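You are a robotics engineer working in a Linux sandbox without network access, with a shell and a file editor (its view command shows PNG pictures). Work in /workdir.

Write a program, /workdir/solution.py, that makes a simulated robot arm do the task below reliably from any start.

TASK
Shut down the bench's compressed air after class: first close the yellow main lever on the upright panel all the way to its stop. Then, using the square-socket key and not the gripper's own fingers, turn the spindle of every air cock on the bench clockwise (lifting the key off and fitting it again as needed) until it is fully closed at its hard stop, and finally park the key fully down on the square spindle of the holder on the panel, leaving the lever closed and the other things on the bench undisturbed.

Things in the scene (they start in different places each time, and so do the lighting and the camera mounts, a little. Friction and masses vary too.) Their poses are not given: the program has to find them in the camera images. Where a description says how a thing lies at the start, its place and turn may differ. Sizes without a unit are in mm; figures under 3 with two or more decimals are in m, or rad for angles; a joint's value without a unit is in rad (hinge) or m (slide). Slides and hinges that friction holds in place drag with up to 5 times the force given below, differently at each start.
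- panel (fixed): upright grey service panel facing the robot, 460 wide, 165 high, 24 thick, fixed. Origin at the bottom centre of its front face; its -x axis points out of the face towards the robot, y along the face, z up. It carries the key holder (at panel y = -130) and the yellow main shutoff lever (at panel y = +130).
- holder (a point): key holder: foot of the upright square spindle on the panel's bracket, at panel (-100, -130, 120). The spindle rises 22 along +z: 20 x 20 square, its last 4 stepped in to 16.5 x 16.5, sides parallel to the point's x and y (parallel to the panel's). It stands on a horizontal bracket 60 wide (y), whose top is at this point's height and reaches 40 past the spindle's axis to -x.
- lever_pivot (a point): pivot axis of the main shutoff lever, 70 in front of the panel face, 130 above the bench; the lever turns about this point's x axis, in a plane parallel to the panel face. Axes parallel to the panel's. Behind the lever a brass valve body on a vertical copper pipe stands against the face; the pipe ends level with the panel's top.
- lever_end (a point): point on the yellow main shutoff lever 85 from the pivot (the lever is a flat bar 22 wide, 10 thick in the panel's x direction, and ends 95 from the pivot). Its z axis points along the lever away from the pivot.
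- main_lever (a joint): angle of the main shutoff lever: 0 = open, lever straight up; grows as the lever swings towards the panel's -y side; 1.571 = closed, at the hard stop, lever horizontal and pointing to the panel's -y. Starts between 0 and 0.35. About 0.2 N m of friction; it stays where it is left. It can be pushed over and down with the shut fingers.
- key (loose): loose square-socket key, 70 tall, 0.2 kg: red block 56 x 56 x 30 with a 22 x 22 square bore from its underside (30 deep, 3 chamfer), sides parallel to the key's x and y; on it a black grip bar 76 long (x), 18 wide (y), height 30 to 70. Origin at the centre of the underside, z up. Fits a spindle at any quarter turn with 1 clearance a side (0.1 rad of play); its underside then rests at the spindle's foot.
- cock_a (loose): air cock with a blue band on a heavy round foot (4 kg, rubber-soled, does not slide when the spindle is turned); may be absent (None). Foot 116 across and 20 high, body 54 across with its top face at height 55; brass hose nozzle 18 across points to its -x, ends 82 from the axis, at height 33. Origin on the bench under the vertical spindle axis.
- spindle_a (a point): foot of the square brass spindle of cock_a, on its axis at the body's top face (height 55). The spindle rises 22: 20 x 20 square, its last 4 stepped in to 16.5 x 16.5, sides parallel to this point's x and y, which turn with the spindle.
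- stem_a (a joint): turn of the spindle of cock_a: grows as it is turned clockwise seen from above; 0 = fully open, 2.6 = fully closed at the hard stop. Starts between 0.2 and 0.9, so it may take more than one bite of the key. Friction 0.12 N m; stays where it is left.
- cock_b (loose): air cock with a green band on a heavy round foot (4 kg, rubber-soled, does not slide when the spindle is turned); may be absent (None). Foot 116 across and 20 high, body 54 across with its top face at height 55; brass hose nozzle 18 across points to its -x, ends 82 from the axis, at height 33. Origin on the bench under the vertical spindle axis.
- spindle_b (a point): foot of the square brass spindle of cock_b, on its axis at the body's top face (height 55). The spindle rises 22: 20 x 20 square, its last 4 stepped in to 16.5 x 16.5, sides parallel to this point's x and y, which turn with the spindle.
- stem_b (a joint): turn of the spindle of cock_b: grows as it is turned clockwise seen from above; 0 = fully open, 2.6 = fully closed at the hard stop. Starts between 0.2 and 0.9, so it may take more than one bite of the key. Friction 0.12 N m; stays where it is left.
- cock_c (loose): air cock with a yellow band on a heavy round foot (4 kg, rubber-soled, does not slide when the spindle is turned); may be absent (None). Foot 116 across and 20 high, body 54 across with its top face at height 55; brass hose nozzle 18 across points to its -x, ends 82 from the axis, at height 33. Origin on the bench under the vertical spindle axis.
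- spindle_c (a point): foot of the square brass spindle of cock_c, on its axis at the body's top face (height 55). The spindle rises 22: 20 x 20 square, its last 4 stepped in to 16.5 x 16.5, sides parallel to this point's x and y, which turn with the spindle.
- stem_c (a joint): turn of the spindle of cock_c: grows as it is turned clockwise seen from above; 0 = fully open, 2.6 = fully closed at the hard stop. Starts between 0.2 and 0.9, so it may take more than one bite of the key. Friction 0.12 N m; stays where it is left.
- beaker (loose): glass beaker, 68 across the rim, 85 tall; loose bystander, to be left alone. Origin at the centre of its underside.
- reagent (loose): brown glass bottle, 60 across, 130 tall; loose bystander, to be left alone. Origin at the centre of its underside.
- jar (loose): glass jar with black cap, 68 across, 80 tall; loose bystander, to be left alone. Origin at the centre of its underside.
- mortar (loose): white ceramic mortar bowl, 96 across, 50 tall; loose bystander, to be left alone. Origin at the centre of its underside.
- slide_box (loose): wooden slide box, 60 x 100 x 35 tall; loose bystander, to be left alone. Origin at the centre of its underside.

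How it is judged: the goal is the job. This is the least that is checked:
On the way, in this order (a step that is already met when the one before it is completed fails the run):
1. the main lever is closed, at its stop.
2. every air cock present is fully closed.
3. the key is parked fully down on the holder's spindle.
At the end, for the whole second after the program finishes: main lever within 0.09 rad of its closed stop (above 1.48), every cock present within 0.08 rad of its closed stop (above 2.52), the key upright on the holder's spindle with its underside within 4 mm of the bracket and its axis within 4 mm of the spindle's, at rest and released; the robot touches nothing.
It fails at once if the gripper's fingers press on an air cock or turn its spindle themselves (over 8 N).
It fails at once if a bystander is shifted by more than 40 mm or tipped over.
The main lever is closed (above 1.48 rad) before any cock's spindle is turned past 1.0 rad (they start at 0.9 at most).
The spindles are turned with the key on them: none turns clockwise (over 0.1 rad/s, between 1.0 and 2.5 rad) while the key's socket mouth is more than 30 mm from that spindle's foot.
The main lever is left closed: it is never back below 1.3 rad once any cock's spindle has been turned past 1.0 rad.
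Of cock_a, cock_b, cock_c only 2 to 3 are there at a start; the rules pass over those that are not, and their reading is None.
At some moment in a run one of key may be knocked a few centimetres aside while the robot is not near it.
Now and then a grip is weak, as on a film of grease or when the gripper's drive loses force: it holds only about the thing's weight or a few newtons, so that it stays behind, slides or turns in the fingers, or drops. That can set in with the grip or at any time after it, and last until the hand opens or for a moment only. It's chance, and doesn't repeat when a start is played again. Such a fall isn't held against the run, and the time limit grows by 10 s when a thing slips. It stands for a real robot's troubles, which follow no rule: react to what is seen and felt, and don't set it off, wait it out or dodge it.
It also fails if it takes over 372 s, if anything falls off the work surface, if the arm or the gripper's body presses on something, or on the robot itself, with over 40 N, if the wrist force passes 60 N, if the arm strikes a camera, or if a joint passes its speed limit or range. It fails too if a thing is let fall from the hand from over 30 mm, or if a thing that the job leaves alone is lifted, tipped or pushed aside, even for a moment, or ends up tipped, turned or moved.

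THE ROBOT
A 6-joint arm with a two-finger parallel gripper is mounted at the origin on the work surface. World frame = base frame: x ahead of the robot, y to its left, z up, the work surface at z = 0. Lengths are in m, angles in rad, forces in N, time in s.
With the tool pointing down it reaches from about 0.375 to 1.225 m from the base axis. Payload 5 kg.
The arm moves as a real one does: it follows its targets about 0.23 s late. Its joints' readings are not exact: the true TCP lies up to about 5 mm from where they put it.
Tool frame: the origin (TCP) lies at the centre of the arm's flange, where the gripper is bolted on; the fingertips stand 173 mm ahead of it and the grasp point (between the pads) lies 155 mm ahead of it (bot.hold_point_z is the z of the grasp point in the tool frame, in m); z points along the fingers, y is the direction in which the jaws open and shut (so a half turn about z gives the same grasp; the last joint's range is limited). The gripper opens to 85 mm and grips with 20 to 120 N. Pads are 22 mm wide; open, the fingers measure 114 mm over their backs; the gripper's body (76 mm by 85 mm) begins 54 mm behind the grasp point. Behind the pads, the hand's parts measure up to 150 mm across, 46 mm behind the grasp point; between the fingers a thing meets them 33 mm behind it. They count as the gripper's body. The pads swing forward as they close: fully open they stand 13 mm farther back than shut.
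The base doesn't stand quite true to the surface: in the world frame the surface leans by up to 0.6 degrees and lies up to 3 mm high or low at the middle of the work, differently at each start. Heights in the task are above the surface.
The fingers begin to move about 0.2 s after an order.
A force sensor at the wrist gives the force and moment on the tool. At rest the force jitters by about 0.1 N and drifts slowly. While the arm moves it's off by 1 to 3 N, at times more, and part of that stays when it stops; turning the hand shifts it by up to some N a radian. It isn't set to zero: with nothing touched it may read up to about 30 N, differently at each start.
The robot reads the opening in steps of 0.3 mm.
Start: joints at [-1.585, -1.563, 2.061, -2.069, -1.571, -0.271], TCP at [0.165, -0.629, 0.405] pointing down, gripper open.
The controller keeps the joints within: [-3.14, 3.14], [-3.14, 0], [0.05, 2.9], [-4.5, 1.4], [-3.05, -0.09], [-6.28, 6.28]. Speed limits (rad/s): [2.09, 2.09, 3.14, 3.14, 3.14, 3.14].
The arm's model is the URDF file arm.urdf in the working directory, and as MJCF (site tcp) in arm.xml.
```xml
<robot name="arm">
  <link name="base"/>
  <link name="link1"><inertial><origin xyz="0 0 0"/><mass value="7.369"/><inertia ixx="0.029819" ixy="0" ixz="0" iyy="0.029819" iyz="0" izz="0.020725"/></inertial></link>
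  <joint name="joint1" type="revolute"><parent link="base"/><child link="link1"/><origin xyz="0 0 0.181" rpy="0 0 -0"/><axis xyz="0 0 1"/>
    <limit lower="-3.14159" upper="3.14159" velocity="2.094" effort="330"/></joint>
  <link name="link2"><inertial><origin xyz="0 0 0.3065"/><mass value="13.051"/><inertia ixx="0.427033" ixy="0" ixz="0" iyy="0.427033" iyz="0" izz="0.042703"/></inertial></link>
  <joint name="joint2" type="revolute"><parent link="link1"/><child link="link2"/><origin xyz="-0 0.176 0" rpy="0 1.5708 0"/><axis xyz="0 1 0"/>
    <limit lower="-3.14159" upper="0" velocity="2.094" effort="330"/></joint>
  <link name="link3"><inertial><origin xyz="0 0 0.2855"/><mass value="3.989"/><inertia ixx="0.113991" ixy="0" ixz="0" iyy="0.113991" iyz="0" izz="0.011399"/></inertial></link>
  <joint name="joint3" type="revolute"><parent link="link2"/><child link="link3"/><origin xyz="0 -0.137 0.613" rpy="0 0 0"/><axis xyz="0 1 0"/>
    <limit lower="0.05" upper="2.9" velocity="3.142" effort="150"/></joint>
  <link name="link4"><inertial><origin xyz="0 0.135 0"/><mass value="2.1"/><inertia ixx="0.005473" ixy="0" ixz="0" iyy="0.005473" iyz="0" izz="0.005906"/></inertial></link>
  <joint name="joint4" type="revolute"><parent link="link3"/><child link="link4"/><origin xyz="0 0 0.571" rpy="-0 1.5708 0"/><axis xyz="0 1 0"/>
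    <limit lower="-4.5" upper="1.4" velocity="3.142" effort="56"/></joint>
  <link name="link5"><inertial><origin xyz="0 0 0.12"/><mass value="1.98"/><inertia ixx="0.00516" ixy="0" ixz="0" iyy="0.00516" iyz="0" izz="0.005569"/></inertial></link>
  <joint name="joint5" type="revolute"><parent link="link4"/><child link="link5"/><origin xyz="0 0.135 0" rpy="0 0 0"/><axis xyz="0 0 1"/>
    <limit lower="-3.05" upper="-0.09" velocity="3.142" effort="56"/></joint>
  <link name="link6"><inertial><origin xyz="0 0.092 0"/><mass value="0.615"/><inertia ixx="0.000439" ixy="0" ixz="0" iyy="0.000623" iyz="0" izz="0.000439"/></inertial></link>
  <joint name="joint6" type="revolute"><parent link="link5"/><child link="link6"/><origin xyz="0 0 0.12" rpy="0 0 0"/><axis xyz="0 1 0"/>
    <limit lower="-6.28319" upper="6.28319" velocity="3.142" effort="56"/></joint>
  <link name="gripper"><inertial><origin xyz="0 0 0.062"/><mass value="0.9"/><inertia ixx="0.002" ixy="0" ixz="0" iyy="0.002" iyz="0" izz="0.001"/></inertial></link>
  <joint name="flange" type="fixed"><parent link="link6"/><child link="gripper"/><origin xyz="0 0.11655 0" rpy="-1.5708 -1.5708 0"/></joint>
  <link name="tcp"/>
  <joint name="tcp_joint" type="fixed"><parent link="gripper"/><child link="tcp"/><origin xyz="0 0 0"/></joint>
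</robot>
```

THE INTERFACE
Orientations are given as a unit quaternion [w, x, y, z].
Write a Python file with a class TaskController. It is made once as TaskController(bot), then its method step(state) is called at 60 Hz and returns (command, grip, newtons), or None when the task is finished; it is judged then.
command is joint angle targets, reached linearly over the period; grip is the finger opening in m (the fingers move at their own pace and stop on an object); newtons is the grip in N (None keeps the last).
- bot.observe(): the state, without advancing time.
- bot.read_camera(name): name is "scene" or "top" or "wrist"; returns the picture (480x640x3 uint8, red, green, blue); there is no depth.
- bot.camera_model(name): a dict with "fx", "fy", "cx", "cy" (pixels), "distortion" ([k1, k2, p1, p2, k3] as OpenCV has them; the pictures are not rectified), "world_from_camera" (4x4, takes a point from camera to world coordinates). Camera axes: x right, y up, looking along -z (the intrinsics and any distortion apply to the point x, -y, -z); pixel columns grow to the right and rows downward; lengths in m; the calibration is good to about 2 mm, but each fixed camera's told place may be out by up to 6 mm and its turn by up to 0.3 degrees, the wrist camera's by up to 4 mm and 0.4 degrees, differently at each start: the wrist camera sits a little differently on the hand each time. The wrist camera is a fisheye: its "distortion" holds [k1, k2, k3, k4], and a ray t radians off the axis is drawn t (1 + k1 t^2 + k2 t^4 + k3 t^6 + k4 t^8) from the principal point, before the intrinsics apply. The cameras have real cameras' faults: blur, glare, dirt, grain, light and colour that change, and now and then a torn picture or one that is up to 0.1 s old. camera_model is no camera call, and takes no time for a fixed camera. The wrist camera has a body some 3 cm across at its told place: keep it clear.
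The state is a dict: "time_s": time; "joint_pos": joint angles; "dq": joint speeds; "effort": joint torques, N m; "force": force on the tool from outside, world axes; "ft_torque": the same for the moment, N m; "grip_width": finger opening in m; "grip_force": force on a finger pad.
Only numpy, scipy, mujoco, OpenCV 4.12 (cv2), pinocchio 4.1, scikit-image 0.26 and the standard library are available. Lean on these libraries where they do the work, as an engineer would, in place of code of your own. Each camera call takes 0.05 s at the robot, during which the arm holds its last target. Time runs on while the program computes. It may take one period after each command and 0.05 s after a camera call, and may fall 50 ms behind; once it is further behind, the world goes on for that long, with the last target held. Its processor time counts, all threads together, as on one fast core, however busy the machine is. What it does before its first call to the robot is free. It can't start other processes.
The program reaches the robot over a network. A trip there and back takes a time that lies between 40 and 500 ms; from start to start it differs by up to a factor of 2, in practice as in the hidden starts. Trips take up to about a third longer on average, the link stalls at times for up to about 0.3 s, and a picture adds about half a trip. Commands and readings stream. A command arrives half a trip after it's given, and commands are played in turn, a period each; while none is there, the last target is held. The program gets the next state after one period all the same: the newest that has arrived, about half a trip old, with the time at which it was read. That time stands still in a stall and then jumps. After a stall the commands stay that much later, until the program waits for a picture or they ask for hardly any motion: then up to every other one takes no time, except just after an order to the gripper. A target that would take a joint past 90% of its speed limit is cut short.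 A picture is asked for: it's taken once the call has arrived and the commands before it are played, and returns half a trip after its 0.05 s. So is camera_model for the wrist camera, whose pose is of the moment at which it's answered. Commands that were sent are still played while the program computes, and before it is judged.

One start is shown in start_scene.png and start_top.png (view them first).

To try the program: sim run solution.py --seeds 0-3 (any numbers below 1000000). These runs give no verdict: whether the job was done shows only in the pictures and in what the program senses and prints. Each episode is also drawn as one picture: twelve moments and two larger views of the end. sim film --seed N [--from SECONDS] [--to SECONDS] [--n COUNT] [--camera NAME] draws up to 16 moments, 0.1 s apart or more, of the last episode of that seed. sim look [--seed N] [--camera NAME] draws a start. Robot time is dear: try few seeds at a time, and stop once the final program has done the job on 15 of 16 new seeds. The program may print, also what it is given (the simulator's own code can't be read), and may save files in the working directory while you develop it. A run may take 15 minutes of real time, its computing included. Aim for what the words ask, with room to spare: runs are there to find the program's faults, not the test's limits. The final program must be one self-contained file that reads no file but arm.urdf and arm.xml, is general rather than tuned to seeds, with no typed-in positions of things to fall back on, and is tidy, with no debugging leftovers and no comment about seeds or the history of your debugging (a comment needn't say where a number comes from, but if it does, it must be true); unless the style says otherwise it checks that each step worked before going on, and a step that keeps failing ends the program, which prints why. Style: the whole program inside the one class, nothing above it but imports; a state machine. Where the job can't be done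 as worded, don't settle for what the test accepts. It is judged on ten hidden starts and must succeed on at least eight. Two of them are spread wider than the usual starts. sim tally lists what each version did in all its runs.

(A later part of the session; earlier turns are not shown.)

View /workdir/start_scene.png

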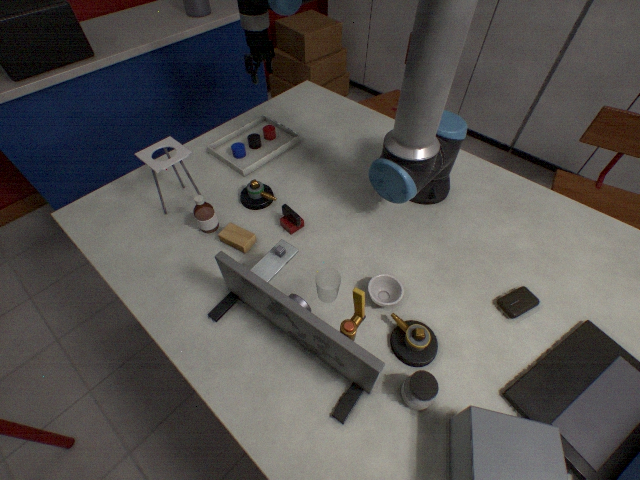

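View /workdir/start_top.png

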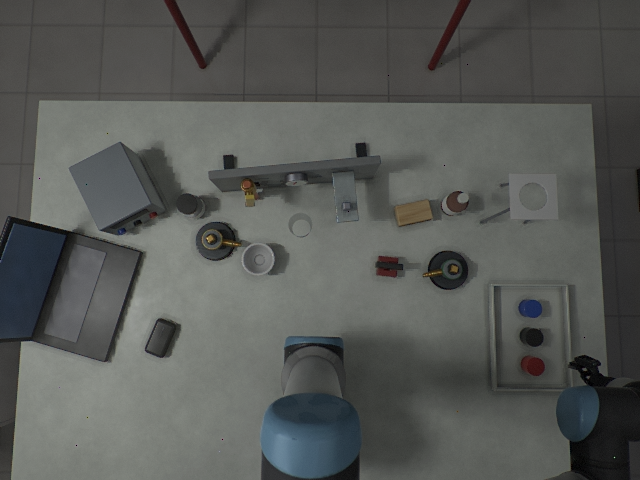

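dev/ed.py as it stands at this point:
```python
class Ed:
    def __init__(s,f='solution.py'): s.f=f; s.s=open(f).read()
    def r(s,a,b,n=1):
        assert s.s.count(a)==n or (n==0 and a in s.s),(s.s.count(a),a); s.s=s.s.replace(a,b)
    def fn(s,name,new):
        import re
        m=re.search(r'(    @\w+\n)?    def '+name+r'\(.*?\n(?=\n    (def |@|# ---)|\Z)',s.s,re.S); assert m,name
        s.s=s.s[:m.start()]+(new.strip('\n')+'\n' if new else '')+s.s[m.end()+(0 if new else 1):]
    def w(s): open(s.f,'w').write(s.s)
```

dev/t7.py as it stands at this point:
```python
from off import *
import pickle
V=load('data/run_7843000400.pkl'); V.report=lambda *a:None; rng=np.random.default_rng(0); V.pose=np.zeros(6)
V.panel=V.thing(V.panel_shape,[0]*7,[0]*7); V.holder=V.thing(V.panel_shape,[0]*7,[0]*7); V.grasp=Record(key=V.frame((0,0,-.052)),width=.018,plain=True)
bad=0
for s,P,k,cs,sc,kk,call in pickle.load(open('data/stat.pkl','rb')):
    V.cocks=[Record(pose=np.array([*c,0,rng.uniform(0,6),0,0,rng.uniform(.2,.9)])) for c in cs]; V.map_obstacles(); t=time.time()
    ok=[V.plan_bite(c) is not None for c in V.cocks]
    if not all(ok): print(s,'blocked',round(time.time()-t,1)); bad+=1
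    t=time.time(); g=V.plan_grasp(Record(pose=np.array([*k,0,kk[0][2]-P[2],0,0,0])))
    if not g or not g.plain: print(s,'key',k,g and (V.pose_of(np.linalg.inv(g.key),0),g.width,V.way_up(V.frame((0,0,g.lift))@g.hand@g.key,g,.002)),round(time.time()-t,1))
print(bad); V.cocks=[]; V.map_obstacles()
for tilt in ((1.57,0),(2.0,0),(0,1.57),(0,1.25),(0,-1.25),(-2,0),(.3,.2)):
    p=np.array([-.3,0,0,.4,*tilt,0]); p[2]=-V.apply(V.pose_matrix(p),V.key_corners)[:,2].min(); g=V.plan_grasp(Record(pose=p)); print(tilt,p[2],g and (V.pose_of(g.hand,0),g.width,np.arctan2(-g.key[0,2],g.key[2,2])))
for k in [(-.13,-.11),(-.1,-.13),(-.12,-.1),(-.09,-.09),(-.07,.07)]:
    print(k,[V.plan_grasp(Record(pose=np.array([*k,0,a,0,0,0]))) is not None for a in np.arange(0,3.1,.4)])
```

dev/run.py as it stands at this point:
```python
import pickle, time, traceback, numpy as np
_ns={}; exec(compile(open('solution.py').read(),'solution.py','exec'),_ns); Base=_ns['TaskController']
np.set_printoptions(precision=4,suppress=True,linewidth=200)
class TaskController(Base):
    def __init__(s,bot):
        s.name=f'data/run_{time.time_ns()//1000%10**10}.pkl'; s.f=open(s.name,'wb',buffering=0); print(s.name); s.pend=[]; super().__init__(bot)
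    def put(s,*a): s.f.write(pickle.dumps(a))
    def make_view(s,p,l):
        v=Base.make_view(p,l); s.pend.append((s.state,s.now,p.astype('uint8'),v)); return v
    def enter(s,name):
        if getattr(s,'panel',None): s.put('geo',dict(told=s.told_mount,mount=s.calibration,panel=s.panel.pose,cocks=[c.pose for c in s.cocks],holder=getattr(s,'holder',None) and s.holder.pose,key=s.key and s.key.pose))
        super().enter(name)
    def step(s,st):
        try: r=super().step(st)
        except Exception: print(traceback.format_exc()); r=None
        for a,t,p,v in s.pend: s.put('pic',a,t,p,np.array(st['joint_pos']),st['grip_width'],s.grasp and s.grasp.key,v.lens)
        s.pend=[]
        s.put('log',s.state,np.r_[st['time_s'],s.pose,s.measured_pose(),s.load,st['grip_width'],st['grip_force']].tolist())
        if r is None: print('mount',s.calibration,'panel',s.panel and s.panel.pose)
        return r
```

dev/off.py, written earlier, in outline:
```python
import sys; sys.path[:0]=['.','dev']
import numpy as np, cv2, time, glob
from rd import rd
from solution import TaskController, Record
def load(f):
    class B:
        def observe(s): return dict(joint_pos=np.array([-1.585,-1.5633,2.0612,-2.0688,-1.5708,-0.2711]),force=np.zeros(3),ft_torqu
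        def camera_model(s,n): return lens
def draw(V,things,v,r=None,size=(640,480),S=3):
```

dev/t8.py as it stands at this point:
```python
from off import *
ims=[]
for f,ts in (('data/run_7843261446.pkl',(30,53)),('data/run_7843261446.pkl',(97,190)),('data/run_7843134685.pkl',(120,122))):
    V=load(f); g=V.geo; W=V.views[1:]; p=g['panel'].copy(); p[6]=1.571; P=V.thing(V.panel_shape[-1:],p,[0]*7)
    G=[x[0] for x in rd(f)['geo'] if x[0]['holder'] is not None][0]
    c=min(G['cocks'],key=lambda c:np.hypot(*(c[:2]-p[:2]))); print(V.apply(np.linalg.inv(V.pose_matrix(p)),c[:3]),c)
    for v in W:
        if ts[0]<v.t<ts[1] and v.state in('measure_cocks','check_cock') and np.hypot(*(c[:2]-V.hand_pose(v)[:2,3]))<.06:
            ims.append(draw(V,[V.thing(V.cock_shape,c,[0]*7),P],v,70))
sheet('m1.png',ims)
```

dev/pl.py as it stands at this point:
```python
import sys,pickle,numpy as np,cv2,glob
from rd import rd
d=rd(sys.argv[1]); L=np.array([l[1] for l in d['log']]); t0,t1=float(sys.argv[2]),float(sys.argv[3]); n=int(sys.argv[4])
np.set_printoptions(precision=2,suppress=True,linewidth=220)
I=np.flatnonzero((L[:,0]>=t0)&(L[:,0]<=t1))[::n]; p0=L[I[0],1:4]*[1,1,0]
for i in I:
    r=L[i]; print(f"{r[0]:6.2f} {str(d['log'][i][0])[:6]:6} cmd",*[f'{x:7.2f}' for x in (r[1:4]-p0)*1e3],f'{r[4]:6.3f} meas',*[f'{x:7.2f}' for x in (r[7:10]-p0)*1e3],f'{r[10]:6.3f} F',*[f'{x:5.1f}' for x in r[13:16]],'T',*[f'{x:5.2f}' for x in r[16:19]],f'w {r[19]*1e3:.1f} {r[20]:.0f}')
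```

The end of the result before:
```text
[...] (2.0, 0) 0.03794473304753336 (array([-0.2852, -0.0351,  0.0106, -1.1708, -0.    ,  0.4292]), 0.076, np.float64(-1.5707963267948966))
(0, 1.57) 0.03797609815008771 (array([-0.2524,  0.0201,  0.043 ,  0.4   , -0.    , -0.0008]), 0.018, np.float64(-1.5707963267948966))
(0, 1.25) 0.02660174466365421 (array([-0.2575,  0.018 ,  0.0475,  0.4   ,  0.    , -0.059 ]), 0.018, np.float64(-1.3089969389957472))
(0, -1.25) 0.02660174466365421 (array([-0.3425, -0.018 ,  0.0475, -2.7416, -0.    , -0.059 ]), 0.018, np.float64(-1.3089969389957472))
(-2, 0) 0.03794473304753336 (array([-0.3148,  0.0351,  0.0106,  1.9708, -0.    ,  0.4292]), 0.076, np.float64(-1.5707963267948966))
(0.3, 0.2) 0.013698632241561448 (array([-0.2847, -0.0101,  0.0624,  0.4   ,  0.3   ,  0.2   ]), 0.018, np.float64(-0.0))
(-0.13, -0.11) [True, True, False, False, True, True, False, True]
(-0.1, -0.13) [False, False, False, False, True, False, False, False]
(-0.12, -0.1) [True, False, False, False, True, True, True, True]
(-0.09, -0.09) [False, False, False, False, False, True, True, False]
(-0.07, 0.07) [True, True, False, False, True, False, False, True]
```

```bash
cd /workdir; cat > dev/e5.py <<'E'
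from ed import Ed
e=Ed()
e.fn('plan_grasp','''
    def plan_grasp(self, key):
        """The least awkward grasp for which there is room to go in, lift the key and come out.

        A key that stands on the bench may be taken with a twist: the closing fingers then turn it into line.
        """
        pose = key.pose.copy()
        pose[4:6] *= np.hypot(*pose[4:6]) > 0.05
        on_bench = pose[2] - self.on_bench(*pose[:2])[2] < 0.045
        twists = (0, 0.25, -0.25, 0.5, -0.5) if on_bench and not pose[4:6].any() else (0,)
        options = []
        for cost, hand_in_key, width in self.grasps():
            for twist in twists if width < self.AJAR else (0,):
                hand = self.pose_matrix(pose) @ hand_in_key
                hand[:3, :3] = self.frame(rotvec=(0, 0, twist))[:3, :3] @ hand[:3, :3]
                grasp = Record(hand=hand, key=np.linalg.inv(hand_in_key), width=width, plain=cost == twist == 0,
                               opening=self.AJAR + 0.035 * abs(twist) if width < self.AJAR else self.OPEN,
                               lift=0.012 if on_bench else self.HOVER, weak=False, first_seen=None)
                slant, outward = np.arccos(np.clip(hand[2, 2], -1, 1)), hand[:2, 0] @ pose[:2]
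                if slant < (0.5 if grasp.plain else 0.95):
                    options.append((cost + 6 * abs(twist) + 2 * slant * (not grasp.plain) + 0.02 * outward, grasp))
        options.sort(key=lambda option: option[0])
        for margin in (0.004, 0.0015):
            for _, grasp in options:
                run, lift = self.STANDOFF * grasp.hand[:3, 2], np.array([0, 0, grasp.lift])
                if (self.hand_room(grasp.hand, grasp.opening, run) > margin
                        and self.hand_room(self.frame(run) @ grasp.hand, grasp.opening, np.array([0, 0, 0.2])) > margin
                        and self.hand_room(grasp.hand, grasp.width, lift) > margin
                        and self.way_up(self.frame(lift) @ grasp.hand @ grasp.key, grasp, margin) is not None):
                    return grasp
        return None
''')
e.w()
E
python dev/e5.py; OMP_NUM_THREADS=1 python dev/t7.py | grep -v blocked;  sim run dev/run.py --seeds 1,128,12,126 | grep -v -e drawn
```

```text
109 key [-0.0753 -0.0097] None 0.1
118 key [-0.087  -0.0994] None 0.1
136 key [-0.0604 -0.1982] (array([-0.0225,  0.    ,  0.0481,  0.    ,  0.    , -0.5236]), 0.018, array([-0.   , -0.005])) 0.0
147 key [-0.1185  0.089 ] (array([-0.027,  0.   ,  0.049,  0.   ,  0.   ,  0.   ]), 0.018, array([0., 0.])) 0.0
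158 key [-0.045  0.246] (array([-0.014,  0.   ,  0.049,  0.   ,  0.   ,  0.   ]), 0.018, array([0., 0.])) 0.0
160 key [0.0055 0.0909] None 0.1
183 key [-0.1772 -0.1486] (array([-0.0247,  0.    ,  0.0483,  0.    ,  0.    , -0.2618]), 0.018, array([-0.005,  0.   ])) 0.0
185 key [-0.1752 -0.0646] (array([ 0.    , -0.    ,  0.037 , -1.5708,  0.    ,  0.    ]), 0.076, array([0., 0.])) 0.0
7
(1.57, 0) 0.02799999112209137 (array([-0.2821, -0.0424,  0.019 , -1.1708, -0.    , -0.0008]), 0.076, np.float64(-1.5707963267948966))
(2.0, 0) 0.03794473304753336 (array([-0.2852, -0.0351,  0.0106, -1.1708, -0.    ,  0.4292]), 0.076, np.float64(-1.5707963267948966))
(0, 1.57) 0.03797609815008771 (array([-0.2524,  0.0201,  0.043 ,  0.4   , -0.    , -0.0008]), 0.018, np.float64(-1.5707963267948966))
(0, 1.25) 0.02660174466365421 (array([-0.2575,  0.018 ,  0.0475,  0.4   ,  0.    , -0.059 ]), 0.018, np.float64(-1.3089969389957472))
(0, -1.25) 0.02660174466365421 (array([-0.3425, -0.018 ,  0.0475, -2.7416, -0.    , -0.059 ]), 0.018, np.float64(-1.3089969389957472))
(-2, 0) 0.03794473304753336 (array([-0.3148,  0.0351,  0.0106,  1.9708, -0.    ,  0.4292]), 0.076, np.float64(-1.5707963267948966))
(0.3, 0.2) 0.013698632241561448 (array([-0.2847, -0.0101,  0.0624,  0.4   ,  0.3   ,  0.2   ]), 0.018, np.float64(-0.0))
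(-0.13, -0.11) [True, True, True, True, True, True, True, True]
(-0.1, -0.13) [False, False, False, True, True, True, False, False]
(-0.12, -0.1) [True, True, True, True, True, True, True, True]
(-0.09, -0.09) [False, False, False, True, True, True, True, True]
(-0.07, 0.07) [True, True, True, False, True, False, True, True]
seed 1: ran (184.07 s, 7.01 s of it while the program computed)
  peaks (forces smoothed over 0.04 s; joint_speed as a share of its limit): {'wrist_N': 32.4, 'joint_speed': 0.66}
  printed:
    data/run_8691198884.pkl
    [ 14.0 s] measure_panel: lever at 0.17 rad
    [ 30.5 s] close_lever: stop felt at 1.55 rad, lever seen at 1.50 rad
    [ 52.7 s] measure_cocks: stems at 0.71, 0.90 rad
    [ 57.4 s] find_key: keys [(np.float64(0.87), array([ 0.4732, -0.2355, -0.0005,  1.8193,  0.0015, -0.0007,  0.    ])), (np.float64(0.0), array([ 0.4847, -0.2062, -0.0003,  1.8362, -0.0001,  0.0002,  0.    ]))]
    [ 69.1 s] lift_key: grip [-0.0027  0.0002 -0.0531  0.0002 -0.0001 -0.0098  0.    ] [-0.0028  0.0001 -0.0534 -0.0005  0.0002 -0.0144  0.    ]
    [ 70.2 s] fit_key: namespace(yaw=np.float64(-0.18023473411292779), turn=1.6689710972195775, last=False, way_in=array([-0.016,  0.   ])) 0.0025
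    [ 75.2 s] fit_key: grip [-0.0027  0.0002 -0.0531  0.0002 -0.0001 -0.0098  0.    ] [-0.0027  0.0002 -0.053   0.0003 -0.0002 -0.0102  0.    ]
    [ 95.7 s] turn_key: turned to 2.38 rad
    [ 97.7 s] lift_key: grip [-0.0027  0.0002 -0.0531  0.0002 -0.0001 -0.0098  0.    ] [-0.0023  0.0003 -0.053   0.0017 -0.0006 -0.0067  0.    ]
    [104.3 s] check_cock: stem seen at 2.40 rad
    [104.3 s] fit_key: namespace(yaw=np.float64(-0.28723712622907627), turn=0.19634954084936207, last=True, way_in=array([-0.008 , -0.0139])) 0.0025
    [106.5 s] fit_key: grip [-0.0027  0.0002 -0.0531  0.0002 -0.0001 -0.0098  0.    ] [-0.0029  0.0001 -0.0533 -0.0004 -0.0002 -0.0074  0.    ]
    [125.5 s] turn_key: turned to 2.65 rad, stop felt
    [127.5 s] lift_key: grip [-0.0027  0.0002 -0.0531  0.0002 -0.0001 -0.0098  0.    ] [-0.0024  0.0002 -0.0533  0.001  -0.0002 -0.0122  0.    ]
    [134.7 s] check_cock: stem seen at 2.53 rad, closed
    [134.7 s] fit_key: namespace(yaw=np.float64(0.5112179899988791), turn=1.7016960206944711, last=True, way_in=array([0., 0.])) 0.012
    [137.0 s] fit_key: grip [-0.0027  0.0002 -0.0531  0.0002 -0.0001 -0.0098  0.    ] [-0.0031 -0.0001 -0.0544  0.0013 -0.001  -0.009   0.    ]
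    [157.9 s] turn_key: turned to 2.68 rad, stop felt
    [160.1 s] lift_key: grip [-0.0027  0.0002 -0.0531  0.0002 -0.0001 -0.0098  0.    ] [-0.0019  0.0003 -0.0522  0.0003 -0.0001 -0.0166  0.    ]
    [162.6 s] check_cock: stem seen at 2.70 rad, closed
    [165.6 s] fit_key: grip [-0.0027  0.0002 -0.0531  0.0002 -0.0001 -0.0098  0.    ] [-0.0026  0.0002 -0.0535  0.0002 -0.0003 -0.0074  0.    ]
    [182.6 s] release_key: done: lever closed, 2 cocks closed, key parked
    mount [ 0.0011  0.0024  0.      0.0002 -0.0047  0.0106  0.0016  0.0001  0.0021 -0.0058] panel [ 0.643   0.0598 -0.0017 -0.0009  0.0063 -0.0001  1.571 ]
seed 128: ran (281.63 s, 7.53 s of it while the program computed)
  peaks (forces smoothed over 0.04 s; joint_speed as a share of its limit): {'wrist_N': 18.21, 'joint_speed': 0.63}
  printed:
    data/run_8691124251.pkl
    [ 13.3 s] measure_panel: lever at 0.06 rad
    [ 29.5 s] close_lever: stop felt at 1.56 rad, lever seen at 1.53 rad
    [ 53.9 s] measure_cocks: stems at 0.38, 0.22 rad
    [ 60.3 s] find_key: keys [(np.float64(0.91), array([ 0.4576,  0.1462,  0.0011,  1.3449, -0.0001, -0.0004,  0.    ])), (np.float64(0.92), array([ 0.4576,  0.1462,  0.0011,  1.3447, -0.0001, -0.0004,  0.    ]))]
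    [ 73.0 s] lift_key: grip [-0.0018 -0.0001 -0.0542 -0.0008 -0.0014 -0.001   0.    ] [-0.0021 -0.0002 -0.0554 -0.0012 -0.0028  0.0023  0.    ]
    [ 74.1 s] fit_key: namespace(yaw=np.float64(-1.541905023683366), turn=2.3889194136672383, last=True, way_in=array([0., 0.])) 0.012
    [ 77.8 s] fit_key: grip [-0.0018 -0.0001 -0.0542 -0.0008 -0.0014 -0.001   0.    ] [-0.0019 -0.0002 -0.0553 -0.0015 -0.0028 -0.0021  0.    ]
    [ 99.0 s] turn_key: turned to 2.62 rad, stop felt
    [101.1 s] lift_key: grip [-0.0018 -0.0001 -0.0542 -0.0008 -0.0014 -0.001   0.    ] [-0.0016 -0.0001 -0.0545 -0.001  -0.0021 -0.0027  0.    ]
    [106.0 s] check_cock: stem seen at 1.30 rad
    [106.0 s] fit_key: namespace(yaw=np.float64(-1.0319975159486199), turn=1.308996938995747, last=True, way_in=array([0., 0.])) 0.012
    [108.5 s] fit_key: grip [-0.0018 -0.0001 -0.0542 -0.0008 -0.0014 -0.001   0.    ] [-0.0019 -0.0001 -0.0554 -0.0006 -0.003  -0.0026  0.    ]
    [128.9 s] fit_key: the key did not go down on the spindle
    [130.2 s] lift_key: grip [-0.0018 -0.0001 -0.0542 -0.0008 -0.0014 -0.001   0.    ] [-0.0013  0.0004 -0.0543  0.0017 -0.0023 -0.0106  0.    ]
    [135.0 s] check_cock: stem seen at 0.00 rad
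    [135.0 s] fit_key: namespace(yaw=np.float64(-0.029198340569117853), turn=2.5852689545166005, last=True, way_in=array([0., 0.])) 0.012
    [137.0 s] fit_key: grip [-0.0018 -0.0001 -0.0542 -0.0008 -0.0014 -0.001   0.    ] [-0.002  -0.0003 -0.0558 -0.002  -0.0027 -0.0015  0.    ]
    [157.9 s] fit_key: the key did not go down on the spindle
    [159.4 s] lift_key: grip [-0.0018 -0.0001 -0.0542 -0.0008 -0.0014 -0.001   0.    ] [-0.002  -0.0001 -0.0563 -0.0018 -0.0024 -0.0038  0.    ]
    [164.2 s] check_cock: stem seen at -1.30 rad
    [164.2 s] fit_key: namespace(yaw=np.float64(1.3748491649261951), turn=3.8942658935123475, last=True, way_in=array([0., 0.])) 0.012
    [166.2 s] fit_key: grip [-0.0018 -0.0001 -0.0542 -0.0008 -0.0014 -0.001   0.    ] [-0.0021 -0.0002 -0.0557 -0.0006 -0.0023 -0.0007  0.    ]
    [187.1 s] fit_key: the key did not go down on the spindle
    [188.5 s] lift_key: grip [-0.0018 -0.0001 -0.0542 -0.0008 -0.0014 -0.001   0.    ] [-0.0018 -0.0001 -0.0556 -0.0007 -0.0026 -0.0015  0.    ]
    [193.3 s] check_cock: stem seen at -2.60 rad
    [193.3 s] fit_key: namespace(yaw=np.float64(2.7641964946976563), turn=5.203262832508094, last=True, way_in=array([0., 0.])) 0.012
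    [195.1 s] fit_key: grip [-0.0018 -0.0001 -0.0542 -0.0008 -0.0014 -0.001   0.    ] [-0.0019 -0.0001 -0.0555 -0.002  -0.0021 -0.0011  0.    ]
    [215.7 s] fit_key: the key did not go down on the spindle
    [217.2 s] lift_key: grip [-0.0018 -0.0001 -0.0542 -0.0008 -0.0014 -0.001   0.    ] [-0.0018 -0.     -0.0553 -0.0021 -0.0024 -0.0004  0.    ]
    [222.4 s] check_cock: stem seen at -3.90 rad
    [222.4 s] fit_key: namespace(yaw=np.float64(4.1783544613714225), turn=6.152285613280011, last=False, way_in=array([0., 0.])) 0.012
    [224.7 s] fit_key: grip [-0.0018 -0.0001 -0.0542 -0.0008 -0.0014 -0.001   0.    ] [-0.0018 -0.0001 -0.0551 -0.0021 -0.0016 -0.0037  0.    ]
    [247.2 s] fit_key: the key did not go down on the spindle
    [249.6 s] lift_key: grip [-0.0018 -0.0001 -0.0542 -0.0008 -0.0014 -0.001   0.    ] [-0.0015  0.     -0.0541 -0.0018 -0.0016 -0.0026  0.    ]
    [257.1 s] check_cock: stem seen at -5.20 rad
    [257.1 s] fit_key: namespace(yaw=np.float64(-0.8028809357439552), turn=6.152285613280011, last=False, way_in=array([0., 0.])) 0.012
    [258.8 s] fit_key: grip [-0.0018 -0.0001 -0.0542 -0.0008 -0.0014 -0.001   0.    ] [-0.0018 -0.0001 -0.0549 -0.0012 -0.0032 -0.0016  0.    ]
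    [273.4 s] turn_key: turned to -5.18 rad, stop felt
    [275.3 s] lift_key: grip [-0.0018 -0.0001 -0.0542 -0.0008 -0.0014 -0.001   0.    ] [-0.0011  0.0005 -0.0536  0.0004 -0.0027 -0.0079  0.    ]
    [280.2 s] check_cock: stem seen at -6.48 rad
    [280.2 s] check_cock: giving up: fit_key keeps failing
    mount [-0.0044 -0.0012 -0.0003 -0.0042 -0.0068  0.0143  0.0011 -0.0016  0.0033 -0.0085] panel [ 0.6128 -0.0578 -0.0008  0.115   0.0033  0.0097  1.571 ]
seed 12: ran (325.79 s, 8.93 s of it while the program computed)
  peaks (forces smoothed over 0.04 s; joint_speed as a share of its limit): {'wrist_N': 21.01, 'joint_speed': 0.63}
  printed:
    data/run_8691214726.pkl
    [ 14.2 s] measure_panel: lever at 0.19 rad
    [ 32.5 s] close_lever: stop felt at 1.60 rad, lever seen at 1.57 rad
    [ 58.2 s] measure_cocks: stems at 0.24, 0.84 rad
    [ 63.7 s] find_key: keys [(np.float64(0.76), array([ 0.5628,  0.2027,  0.0023,  0.9379, -0.0024,  0.0008,  0.    ])), (np.float64(0.42), array([ 0.5545,  0.1921,  0.0024,  0.9177, -0.0015,  0.0001,  0.    ]))]
    [ 83.4 s] lift_key: awkward grasp: standing the key on a free spot first
    [101.2 s] find_key: keys [(np.float64(0.71), array([ 0.2852, -0.2672,  0.0041,  0.7967,  0.0015, -0.0004,  0.    ])), (np.float64(0.71), array([ 0.2852, -0.2673,  0.0042,  0.7972,  0.0015, -0.0004,  0.    ])), (np.float64(0.84), array([ 0.2878, -0.2642, -0.0029,  0.787 , -0.0008, -0.014 ,  0.    ])), (np.float64(0.4), array([ 0.2734, -0.2819,  0.0432,  2.4799,  1.6508, -0.2114,  0.    ])), (np.float64(0.43), array([ 0.2812, -0.2701,  0.0125,  2.1736,  2.2242,  0.1955,  0.    ])), (np.float64(0.5), array([ 0.2693, -0.2824,  0.0163,  0.7942, -0.0027,  1.5736,  0.    ])), (np.float64(0.44), array([ 0.275 , -0.2754,  0.0146,  0.8166,  0.0383,  1.02  ,  0.    ]))]
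    [116.3 s] lift_key: grip [-0.0029  0.0002 -0.0517  0.0009 -0.0008  0.0027  0.    ] [-0.0029  0.0001 -0.0518  0.0011 -0.0016  0.0039  0.    ]
    [117.3 s] fit_key: namespace(yaw=np.float64(0.7195809369126116), turn=1.7671458676442584, last=True, way_in=array([0., 0.])) 0.012
    [119.4 s] fit_key: grip [-0.0029  0.0002 -0.0517  0.0009 -0.0008  0.0027  0.    ] [-0.0027  0.0002 -0.0515  0.001  -0.0014  0.0029  0.    ]
    [139.5 s] turn_key: turned to 2.63 rad, stop felt
    [141.5 s] lift_key: grip [-0.0029  0.0002 -0.0517  0.0009 -0.0008  0.0027  0.    ] [-0.003   0.0001 -0.0524  0.0008 -0.0017  0.0034  0.    ]
    [146.4 s] check_cock: stem seen at 1.30 rad
    [146.4 s] fit_key: namespace(yaw=np.float64(0.30173074176466397), turn=1.308996938995747, last=True, way_in=array([0., 0.])) 0.012
    [148.3 s] fit_key: grip [-0.0029  0.0002 -0.0517  0.0009 -0.0008  0.0027  0.    ] [-0.0031  0.     -0.052   0.0014 -0.0014  0.0047  0.    ]
    [169.9 s] fit_key: the key did not go down on the spindle
    [171.4 s] lift_key: grip [-0.0029  0.0002 -0.0517  0.0009 -0.0008  0.0027  0.    ] [-0.0029  0.0002 -0.0519  0.002  -0.0013  0.0061  0.    ]
    [176.3 s] check_cock: stem seen at 0.00 rad
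    [176.3 s] fit_key: namespace(yaw=np.float64(1.2502939683569583), turn=2.5852689545166005, last=True, way_in=array([0., 0.])) 0.012
    [178.4 s] fit_key: grip [-0.0029  0.0002 -0.0517  0.0009 -0.0008  0.0027  0.    ] [-0.0028  0.0002 -0.0519  0.0008 -0.0013  0.0044  0.    ]
    [201.0 s] fit_key: the key did not go down on the spindle
    [202.6 s] lift_key: grip [-0.0029  0.0002 -0.0517  0.0009 -0.0008  0.0027  0.    ] [-0.0025  0.0004 -0.0511  0.0015 -0.0013  0.0032  0.    ]
    [207.6 s] check_cock: stem seen at -1.30 rad
    [207.6 s] fit_key: namespace(yaw=np.float64(2.6197602290001827), turn=3.8942658935123475, last=True, way_in=array([0., 0.])) 0.012
    [209.4 s] fit_key: grip [-0.0029  0.0002 -0.0517  0.0009 -0.0008  0.0027  0.    ] [-0.0029  0.0001 -0.0525  0.0013 -0.0012  0.0035  0.    ]
    [232.0 s] fit_key: the key did not go down on the spindle
    [233.7 s] lift_key: grip [-0.0029  0.0002 -0.0517  0.0009 -0.0008  0.0027  0.    ] [-0.0029  0.0001 -0.0521  0.0008 -0.0014  0.0032  0.    ]
    [238.8 s] check_cock: stem seen at -2.60 rad
    [238.8 s] fit_key: namespace(yaw=np.float64(4.044203149919827), turn=5.203262832508094, last=True, way_in=array([0., 0.])) 0.012
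    [240.5 s] fit_key: grip [-0.0029  0.0002 -0.0517  0.0009 -0.0008  0.0027  0.    ] [-0.0028  0.     -0.0521  0.0015 -0.0018  0.      0.    ]
    [262.3 s] fit_key: the key did not go down on the spindle
    [263.8 s] lift_key: grip [-0.0029  0.0002 -0.0517  0.0009 -0.0008  0.0027  0.    ] [-0.0028  0.0002 -0.0518  0.0015 -0.0016 -0.0012  0.    ]
    [271.0 s] check_cock: stem seen at -3.90 rad
    [271.0 s] fit_key: namespace(yaw=np.float64(-0.8126784223827794), turn=6.152285613280011, last=False, way_in=array([0., 0.])) 0.012
    [272.8 s] fit_key: grip [-0.0029  0.0002 -0.0517  0.0009 -0.0008  0.0027  0.    ] [-0.0029 -0.0001 -0.0516  0.001  -0.0003 -0.0018  0.    ]
    [294.4 s] fit_key: the key did not go down on the spindle
    [295.9 s] lift_key: grip [-0.0029  0.0002 -0.0517  0.0009 -0.0008  0.0027  0.    ] [-0.0026  0.0001 -0.0512  0.0002 -0.0005 -0.0035  0.    ]
    [300.9 s] check_cock: stem seen at -5.20 rad
    [300.9 s] fit_key: namespace(yaw=np.float64(0.4769735263581545), turn=6.152285613280011, last=False, way_in=array([0., 0.])) 0.012
    [302.9 s] fit_key: grip [-0.0029  0.0002 -0.0517  0.0009 -0.0008  0.0027  0.    ] [-0.0029  0.0001 -0.0517  0.001  -0.0016  0.0039  0.    ]
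    [317.5 s] turn_key: turned to -5.20 rad, stop felt
    [319.4 s] lift_key: grip [-0.0029  0.0002 -0.0517  0.0009 -0.0008  0.0027  0.    ] [-0.0025  0.0003 -0.051   0.002  -0.0016  0.0027  0.    ]
    [324.3 s] check_cock: stem seen at -6.50 rad
    [324.3 s] check_cock: giving up: fit_key keeps failing
    mount [-0.0015 -0.0007 -0.0007  0.0007 -0.0059  0.0105  0.0035 -0.0016  0.0016 -0.0098] panel [ 0.6727  0.0855  0.0043  0.0993  0.0023 -0.0051  1.571 ]
seed 126: ran (67.8 s, 8.97 s of it while the program computed)
  peaks (forces smoothed over 0.04 s; joint_speed as a share of its limit): {'wrist_N': 18.43, 'joint_speed': 0.62}
  printed:
    data/run_8691045182.pkl
    [ 14.0 s] measure_panel: lever at 0.14 rad
    [ 31.0 s] close_lever: stop felt at 1.57 rad, lever seen at 1.53 rad
    [ 53.0 s] measure_cocks: stems at 0.83, 0.54 rad
    [ 61.9 s] find_key: keys [(np.float64(0.65), array([ 0.543 , -0.0245, -0.0001,  0.8719, -0.0006,  0.0002,  0.    ])), (np.float64(0.63), array([ 0.5429, -0.0245, -0.    ,  0.8731, -0.0007,  0.0001,  0.    ])), (np.float64(0.78), array([ 0.539 , -0.0301, -0.0059,  0.8625, -0.006 ,  0.0896,  0.    ])), (np.float64(0.38), array([ 0.5536, -0.0135,  0.0339,  5.6741,  1.7749, -0.0236,  0.    ])), (np.float64(0.27), array([ 0.5498, -0.0179,  0.0248,  5.3601,  2.2147,  0.0354,  0.    ])), (np.float64(0.39), array([ 0.5584, -0.0077,  0.0089,  4.0252,  0.0169,  1.6646,  0.    ])), (np.float64(0.51), array([ 0.5533, -0.0153,  0.0047,  4.0392,  0.0494,  1.0632,  0.    ]))]
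    [ 66.4 s] grasp_key: giving up: no room for the hand at the key
    mount [ 0.0007  0.0021  0.0005 -0.0051  0.0014  0.0091  0.0033 -0.002   0.0034 -0.0078] panel [ 0.658   0.0602 -0.001   0.0955 -0.0064 -0.0004  1.571 ]
4 run
```

```bash
cd /workdir; cat > dev/t8.py <<'E'
from off import *
ims=[]
for f in ('data/run_8691124251.pkl','data/run_8691214726.pkl'):
    V=load(f); g=V.geo; W=V.views[1:]; G=[x[0] for x in rd(f)['geo'] if x[0]['holder'] is not None][0]
    for v in [v for v in W if v.state=='check_cock'][:1]:
        c=min(G['cocks'],key=lambda c:np.hypot(*(c[:2]-V.hand_pose(v)[:2,3]))); t=V.thing(V.cock_shape,c,[0]*7); ims.append(draw(V,[t],v)); print(c,V.hand_pose(v)[:3,3])
        print([(len(r[1])) for r in V.outline(t,v)],V.outline(t,v,V.cock_shape[5:])!=[])
        t.others=V.fixtures(Record(pose=G['panel'])); print([(len(r[1])) for r in V.outline(t,v)],G['panel'])
for v in W:
    if v.state in('find_key','grasp_key') and v.t<90: ims.append(draw(V,[],v))
V=load('data/run_8691045182.pkl'); g=V.geo; print(g['key'],V.apply(np.linalg.inv(V.pose_matrix(g['panel'])),g['key'][:3]))
for v in V.views[-2:]: ims.append(draw(V,[V.thing(V.key_shape,g['key'],[0]*7)],v,90))
sheet('m1.png',ims)
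E
python dev/t8.py; python dev/pl.py data/run_8691198884.pkl 146 158.5 20
```

View /workdir/m1.png

```text
[ 0.3978  0.3576  0.0025  1.8187  0.0007 -0.002   0.2191] [0.4358 0.3178 0.2318]
[73, 13, 26] False
[73, 13, 26] [ 0.6128 -0.0578 -0.0008  0.115   0.0033  0.0097  1.571 ]
[ 0.4355 -0.2482  0.0046  4.7009  0.0018 -0.0053  0.8398] [ 0.409  -0.1995  0.2318]
[72, 11, 26] False
[72, 11, 26] [ 0.6727  0.0855  0.0043  0.0993  0.0023 -0.0051  1.571 ]
[ 0.5413 -0.0288 -0.0036  0.8401 -0.0171  0.0733  0.    ] [-0.1247 -0.0775 -0.0031]
146.01 fit_ke cmd    0.00    0.00   72.02  0.512 meas   -0.08   -0.28   72.59  0.511 F   1.7   0.8   0.6 T  0.26 -0.46  0.00 w 15.9 98
146.33 fit_ke cmd    0.00    0.00   71.42  0.512 meas   -0.04   -0.02   72.07  0.512 F   1.5   0.9   0.2 T  0.22 -0.40  0.02 w 15.9 98
146.68 fit_ke cmd    0.00    0.00   70.82  0.512 meas   -0.06    0.01   71.47  0.512 F   1.2   0.8   0.2 T  0.21 -0.37  0.00 w 15.9 98
147.01 fit_ke cmd    0.00    0.00   70.22  0.512 meas   -0.04    0.03   70.87  0.512 F   1.3   0.9   0.3 T  0.22 -0.37 -0.01 w 15.9 98
147.33 fit_ke cmd    0.00    0.00   69.62  0.512 meas   -0.07    0.02   70.26  0.512 F   1.3   0.7   0.2 T  0.21 -0.38 -0.01 w 15.9 98
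147.68 fit_ke cmd    0.00    0.00   68.76  0.512 meas   -0.05    0.04   69.66  0.512 F   1.2   0.6   0.2 T  0.22 -0.39  0.01 w 15.9 98
148.00 fit_ke cmd    0.00    0.00   67.32  0.512 meas   -0.05    0.02   68.91  0.512 F   1.3   0.9  -0.0 T  0.22 -0.38  0.00 w 15.9 98
148.32 fit_ke cmd    0.00    0.00   65.65  0.512 meas   -0.00    0.03   67.91  0.512 F   1.4   0.7   0.4 T  0.22 -0.39 -0.02 w 15.9 98
148.68 fit_ke cmd    0.00    0.00   63.99  0.512 meas   -0.07    0.02   66.18  0.512 F   1.3   0.7   0.0 T  0.22 -0.39 -0.01 w 15.9 98
149.01 fit_ke cmd    0.00    0.00   62.49  0.512 meas   -0.05    0.01   64.54  0.512 F   1.1   0.8  -0.0 T  0.23 -0.40  0.02 w 15.9 98
149.34 fit_ke cmd    0.00    0.00   61.42  0.512 meas   -0.05    0.01   62.95  0.512 F   1.3   0.8   0.2 T  0.23 -0.40 -0.01 w 15.9 98
149.68 turn_k cmd    0.00    0.00   60.72  0.511 meas   -0.06    0.02   61.74  0.512 F   1.3   0.7   0.3 T  0.24 -0.41 -0.01 w 15.9 98
150.01 turn_k cmd    0.00    0.00   60.72  0.484 meas   -0.02    0.01   60.90  0.511 F   1.5   0.6   0.0 T  0.24 -0.42  0.01 w 15.9 98
150.33 turn_k cmd    0.00    0.00   60.72  0.411 meas   -0.02    0.04   60.70  0.495 F   1.7   0.9  -0.1 T  0.33 -0.54  0.01 w 15.9 98
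150.68 turn_k cmd    0.04    0.01   60.72  0.295 meas    0.33    0.01   60.89  0.436 F   4.5   0.1  -0.2 T  0.05 -1.39  0.07 w 15.9 98
151.01 turn_k cmd    0.25   -0.03   60.72  0.134 meas    0.74   -0.14   61.10  0.334 F   7.9  -2.1  -0.9 T -0.73 -2.36  0.35 w 15.9 98
151.33 turn_k cmd    0.49   -0.13   60.72 -0.063 meas    0.83   -0.24   61.08  0.191 F   7.3  -3.9   0.4 T -1.13 -2.08  0.38 w 15.9 98
151.67 turn_k cmd    0.69   -0.28   60.72 -0.263 meas    1.00   -0.36   61.07  0.006 F   5.4  -5.3   2.2 T -1.58 -1.53  0.39 w 15.9 99
152.01 turn_k cmd    0.84   -0.48   60.72 -0.463 meas    1.15   -0.53   61.05 -0.198 F   3.9  -6.9   4.9 T -1.86 -0.82  0.40 w 15.9 99
152.34 turn_k cmd    0.94   -0.73   60.72 -0.663 meas    1.16   -0.75   60.96 -0.398 F   2.2  -7.5   6.5 T -1.99 -0.22  0.43 w 15.9 99
152.68 turn_k cmd    0.97   -0.99   60.72 -0.863 meas    1.14   -0.97   60.89 -0.598 F   0.0  -8.5   7.7 T -1.95  0.35  0.47 w 15.9 99
153.01 turn_k cmd    0.96   -1.25   60.72 -1.017 meas    1.14   -1.18   60.87 -0.798 F  -1.2  -7.9   8.2 T -1.76  0.72  0.49 w 15.9 99
153.34 turn_k cmd    0.90   -1.49   60.72 -1.110 meas    0.99   -1.39   60.80 -0.970 F  -2.2  -7.5   7.2 T -1.38  0.88  0.49 w 15.9 99
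153.68 turn_k cmd    0.83   -1.71   60.72 -1.166 meas    0.86   -1.55   60.73 -1.081 F  -1.8  -6.4   6.2 T -0.89  0.79  0.51 w 15.9 99
154.00 turn_k cmd    0.79   -1.86   60.72 -1.199 meas    0.80   -1.69   60.72 -1.147 F  -1.4  -4.9   5.2 T -0.40  0.62  0.50 w 15.9 99
154.34 turn_k cmd    0.75   -1.96   60.72 -1.221 meas    0.77   -1.79   60.73 -1.188 F  -1.7  -3.6   4.8 T  0.01  0.53  0.50 w 15.9 99
154.68 turn_k cmd    0.73   -2.01   60.72 -1.241 meas    0.69   -1.86   60.70 -1.213 F  -1.2  -2.9   4.6 T  0.27  0.42  0.52 w 15.9 99
155.01 turn_k cmd    0.71   -2.05   60.72 -1.261 meas    0.70   -1.92   60.74 -1.234 F  -0.9  -2.4   4.1 T  0.44  0.35  0.52 w 15.9 99
155.34 turn_k cmd    0.71   -2.07   60.72 -1.281 meas    0.64   -1.94   60.70 -1.254 F  -0.9  -2.2   3.7 T  0.52  0.35  0.52 w 15.9 99
155.67 turn_k cmd    0.70   -2.08   60.72 -1.301 meas    0.65   -1.94   60.73 -1.273 F  -1.2  -2.0   3.9 T  0.55  0.41  0.52 w 15.9 99
156.00 turn_k cmd    0.69   -2.10   60.72 -1.321 meas    0.61   -1.96   60.71 -1.293 F  -1.5  -2.0   4.2 T  0.56  0.48  0.53 w 15.9 99
156.33 turn_k cmd    0.67   -2.11   60.72 -1.341 meas    0.59   -2.00   60.68 -1.313 F  -1.7  -1.9   4.5 T  0.58  0.54  0.53 w 15.9 99
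156.67 turn_k cmd    0.66   -2.13   60.72 -1.361 meas    0.58   -1.99   60.70 -1.333 F  -1.4  -2.0   4.1 T  0.60  0.54  0.53 w 15.9 99
157.00 turn_k cmd    0.64   -2.15   60.72 -1.381 meas    0.57   -1.99   60.70 -1.353 F  -1.8  -2.0   4.5 T  0.62  0.57  0.52 w 15.9 99
157.33 turn_k cmd    0.62   -2.17   60.72 -1.401 meas    0.54   -2.02   60.69 -1.373 F  -1.7  -2.0   3.9 T  0.66  0.54  0.62 w 15.9 99
157.66 turn_k cmd    0.62   -2.18   60.72 -1.326 meas    0.50   -2.04   60.67 -1.393 F  -1.1  -2.0   3.1 T  0.68  0.36  0.81 w 15.9 99
158.01 lift_k cmd    0.62   -2.18   63.22 -1.268 meas    0.46   -2.06   60.62 -1.357 F  -0.2  -1.9   1.1 T  0.78  0.04  0.39 w 15.9 98
158.34 lift_k cmd    0.62   -2.20   71.55 -1.268 meas    0.34   -2.19   61.63 -1.279 F   0.6  -3.5  -0.2 T  0.13 -0.07  0.17 w 15.9 98
```

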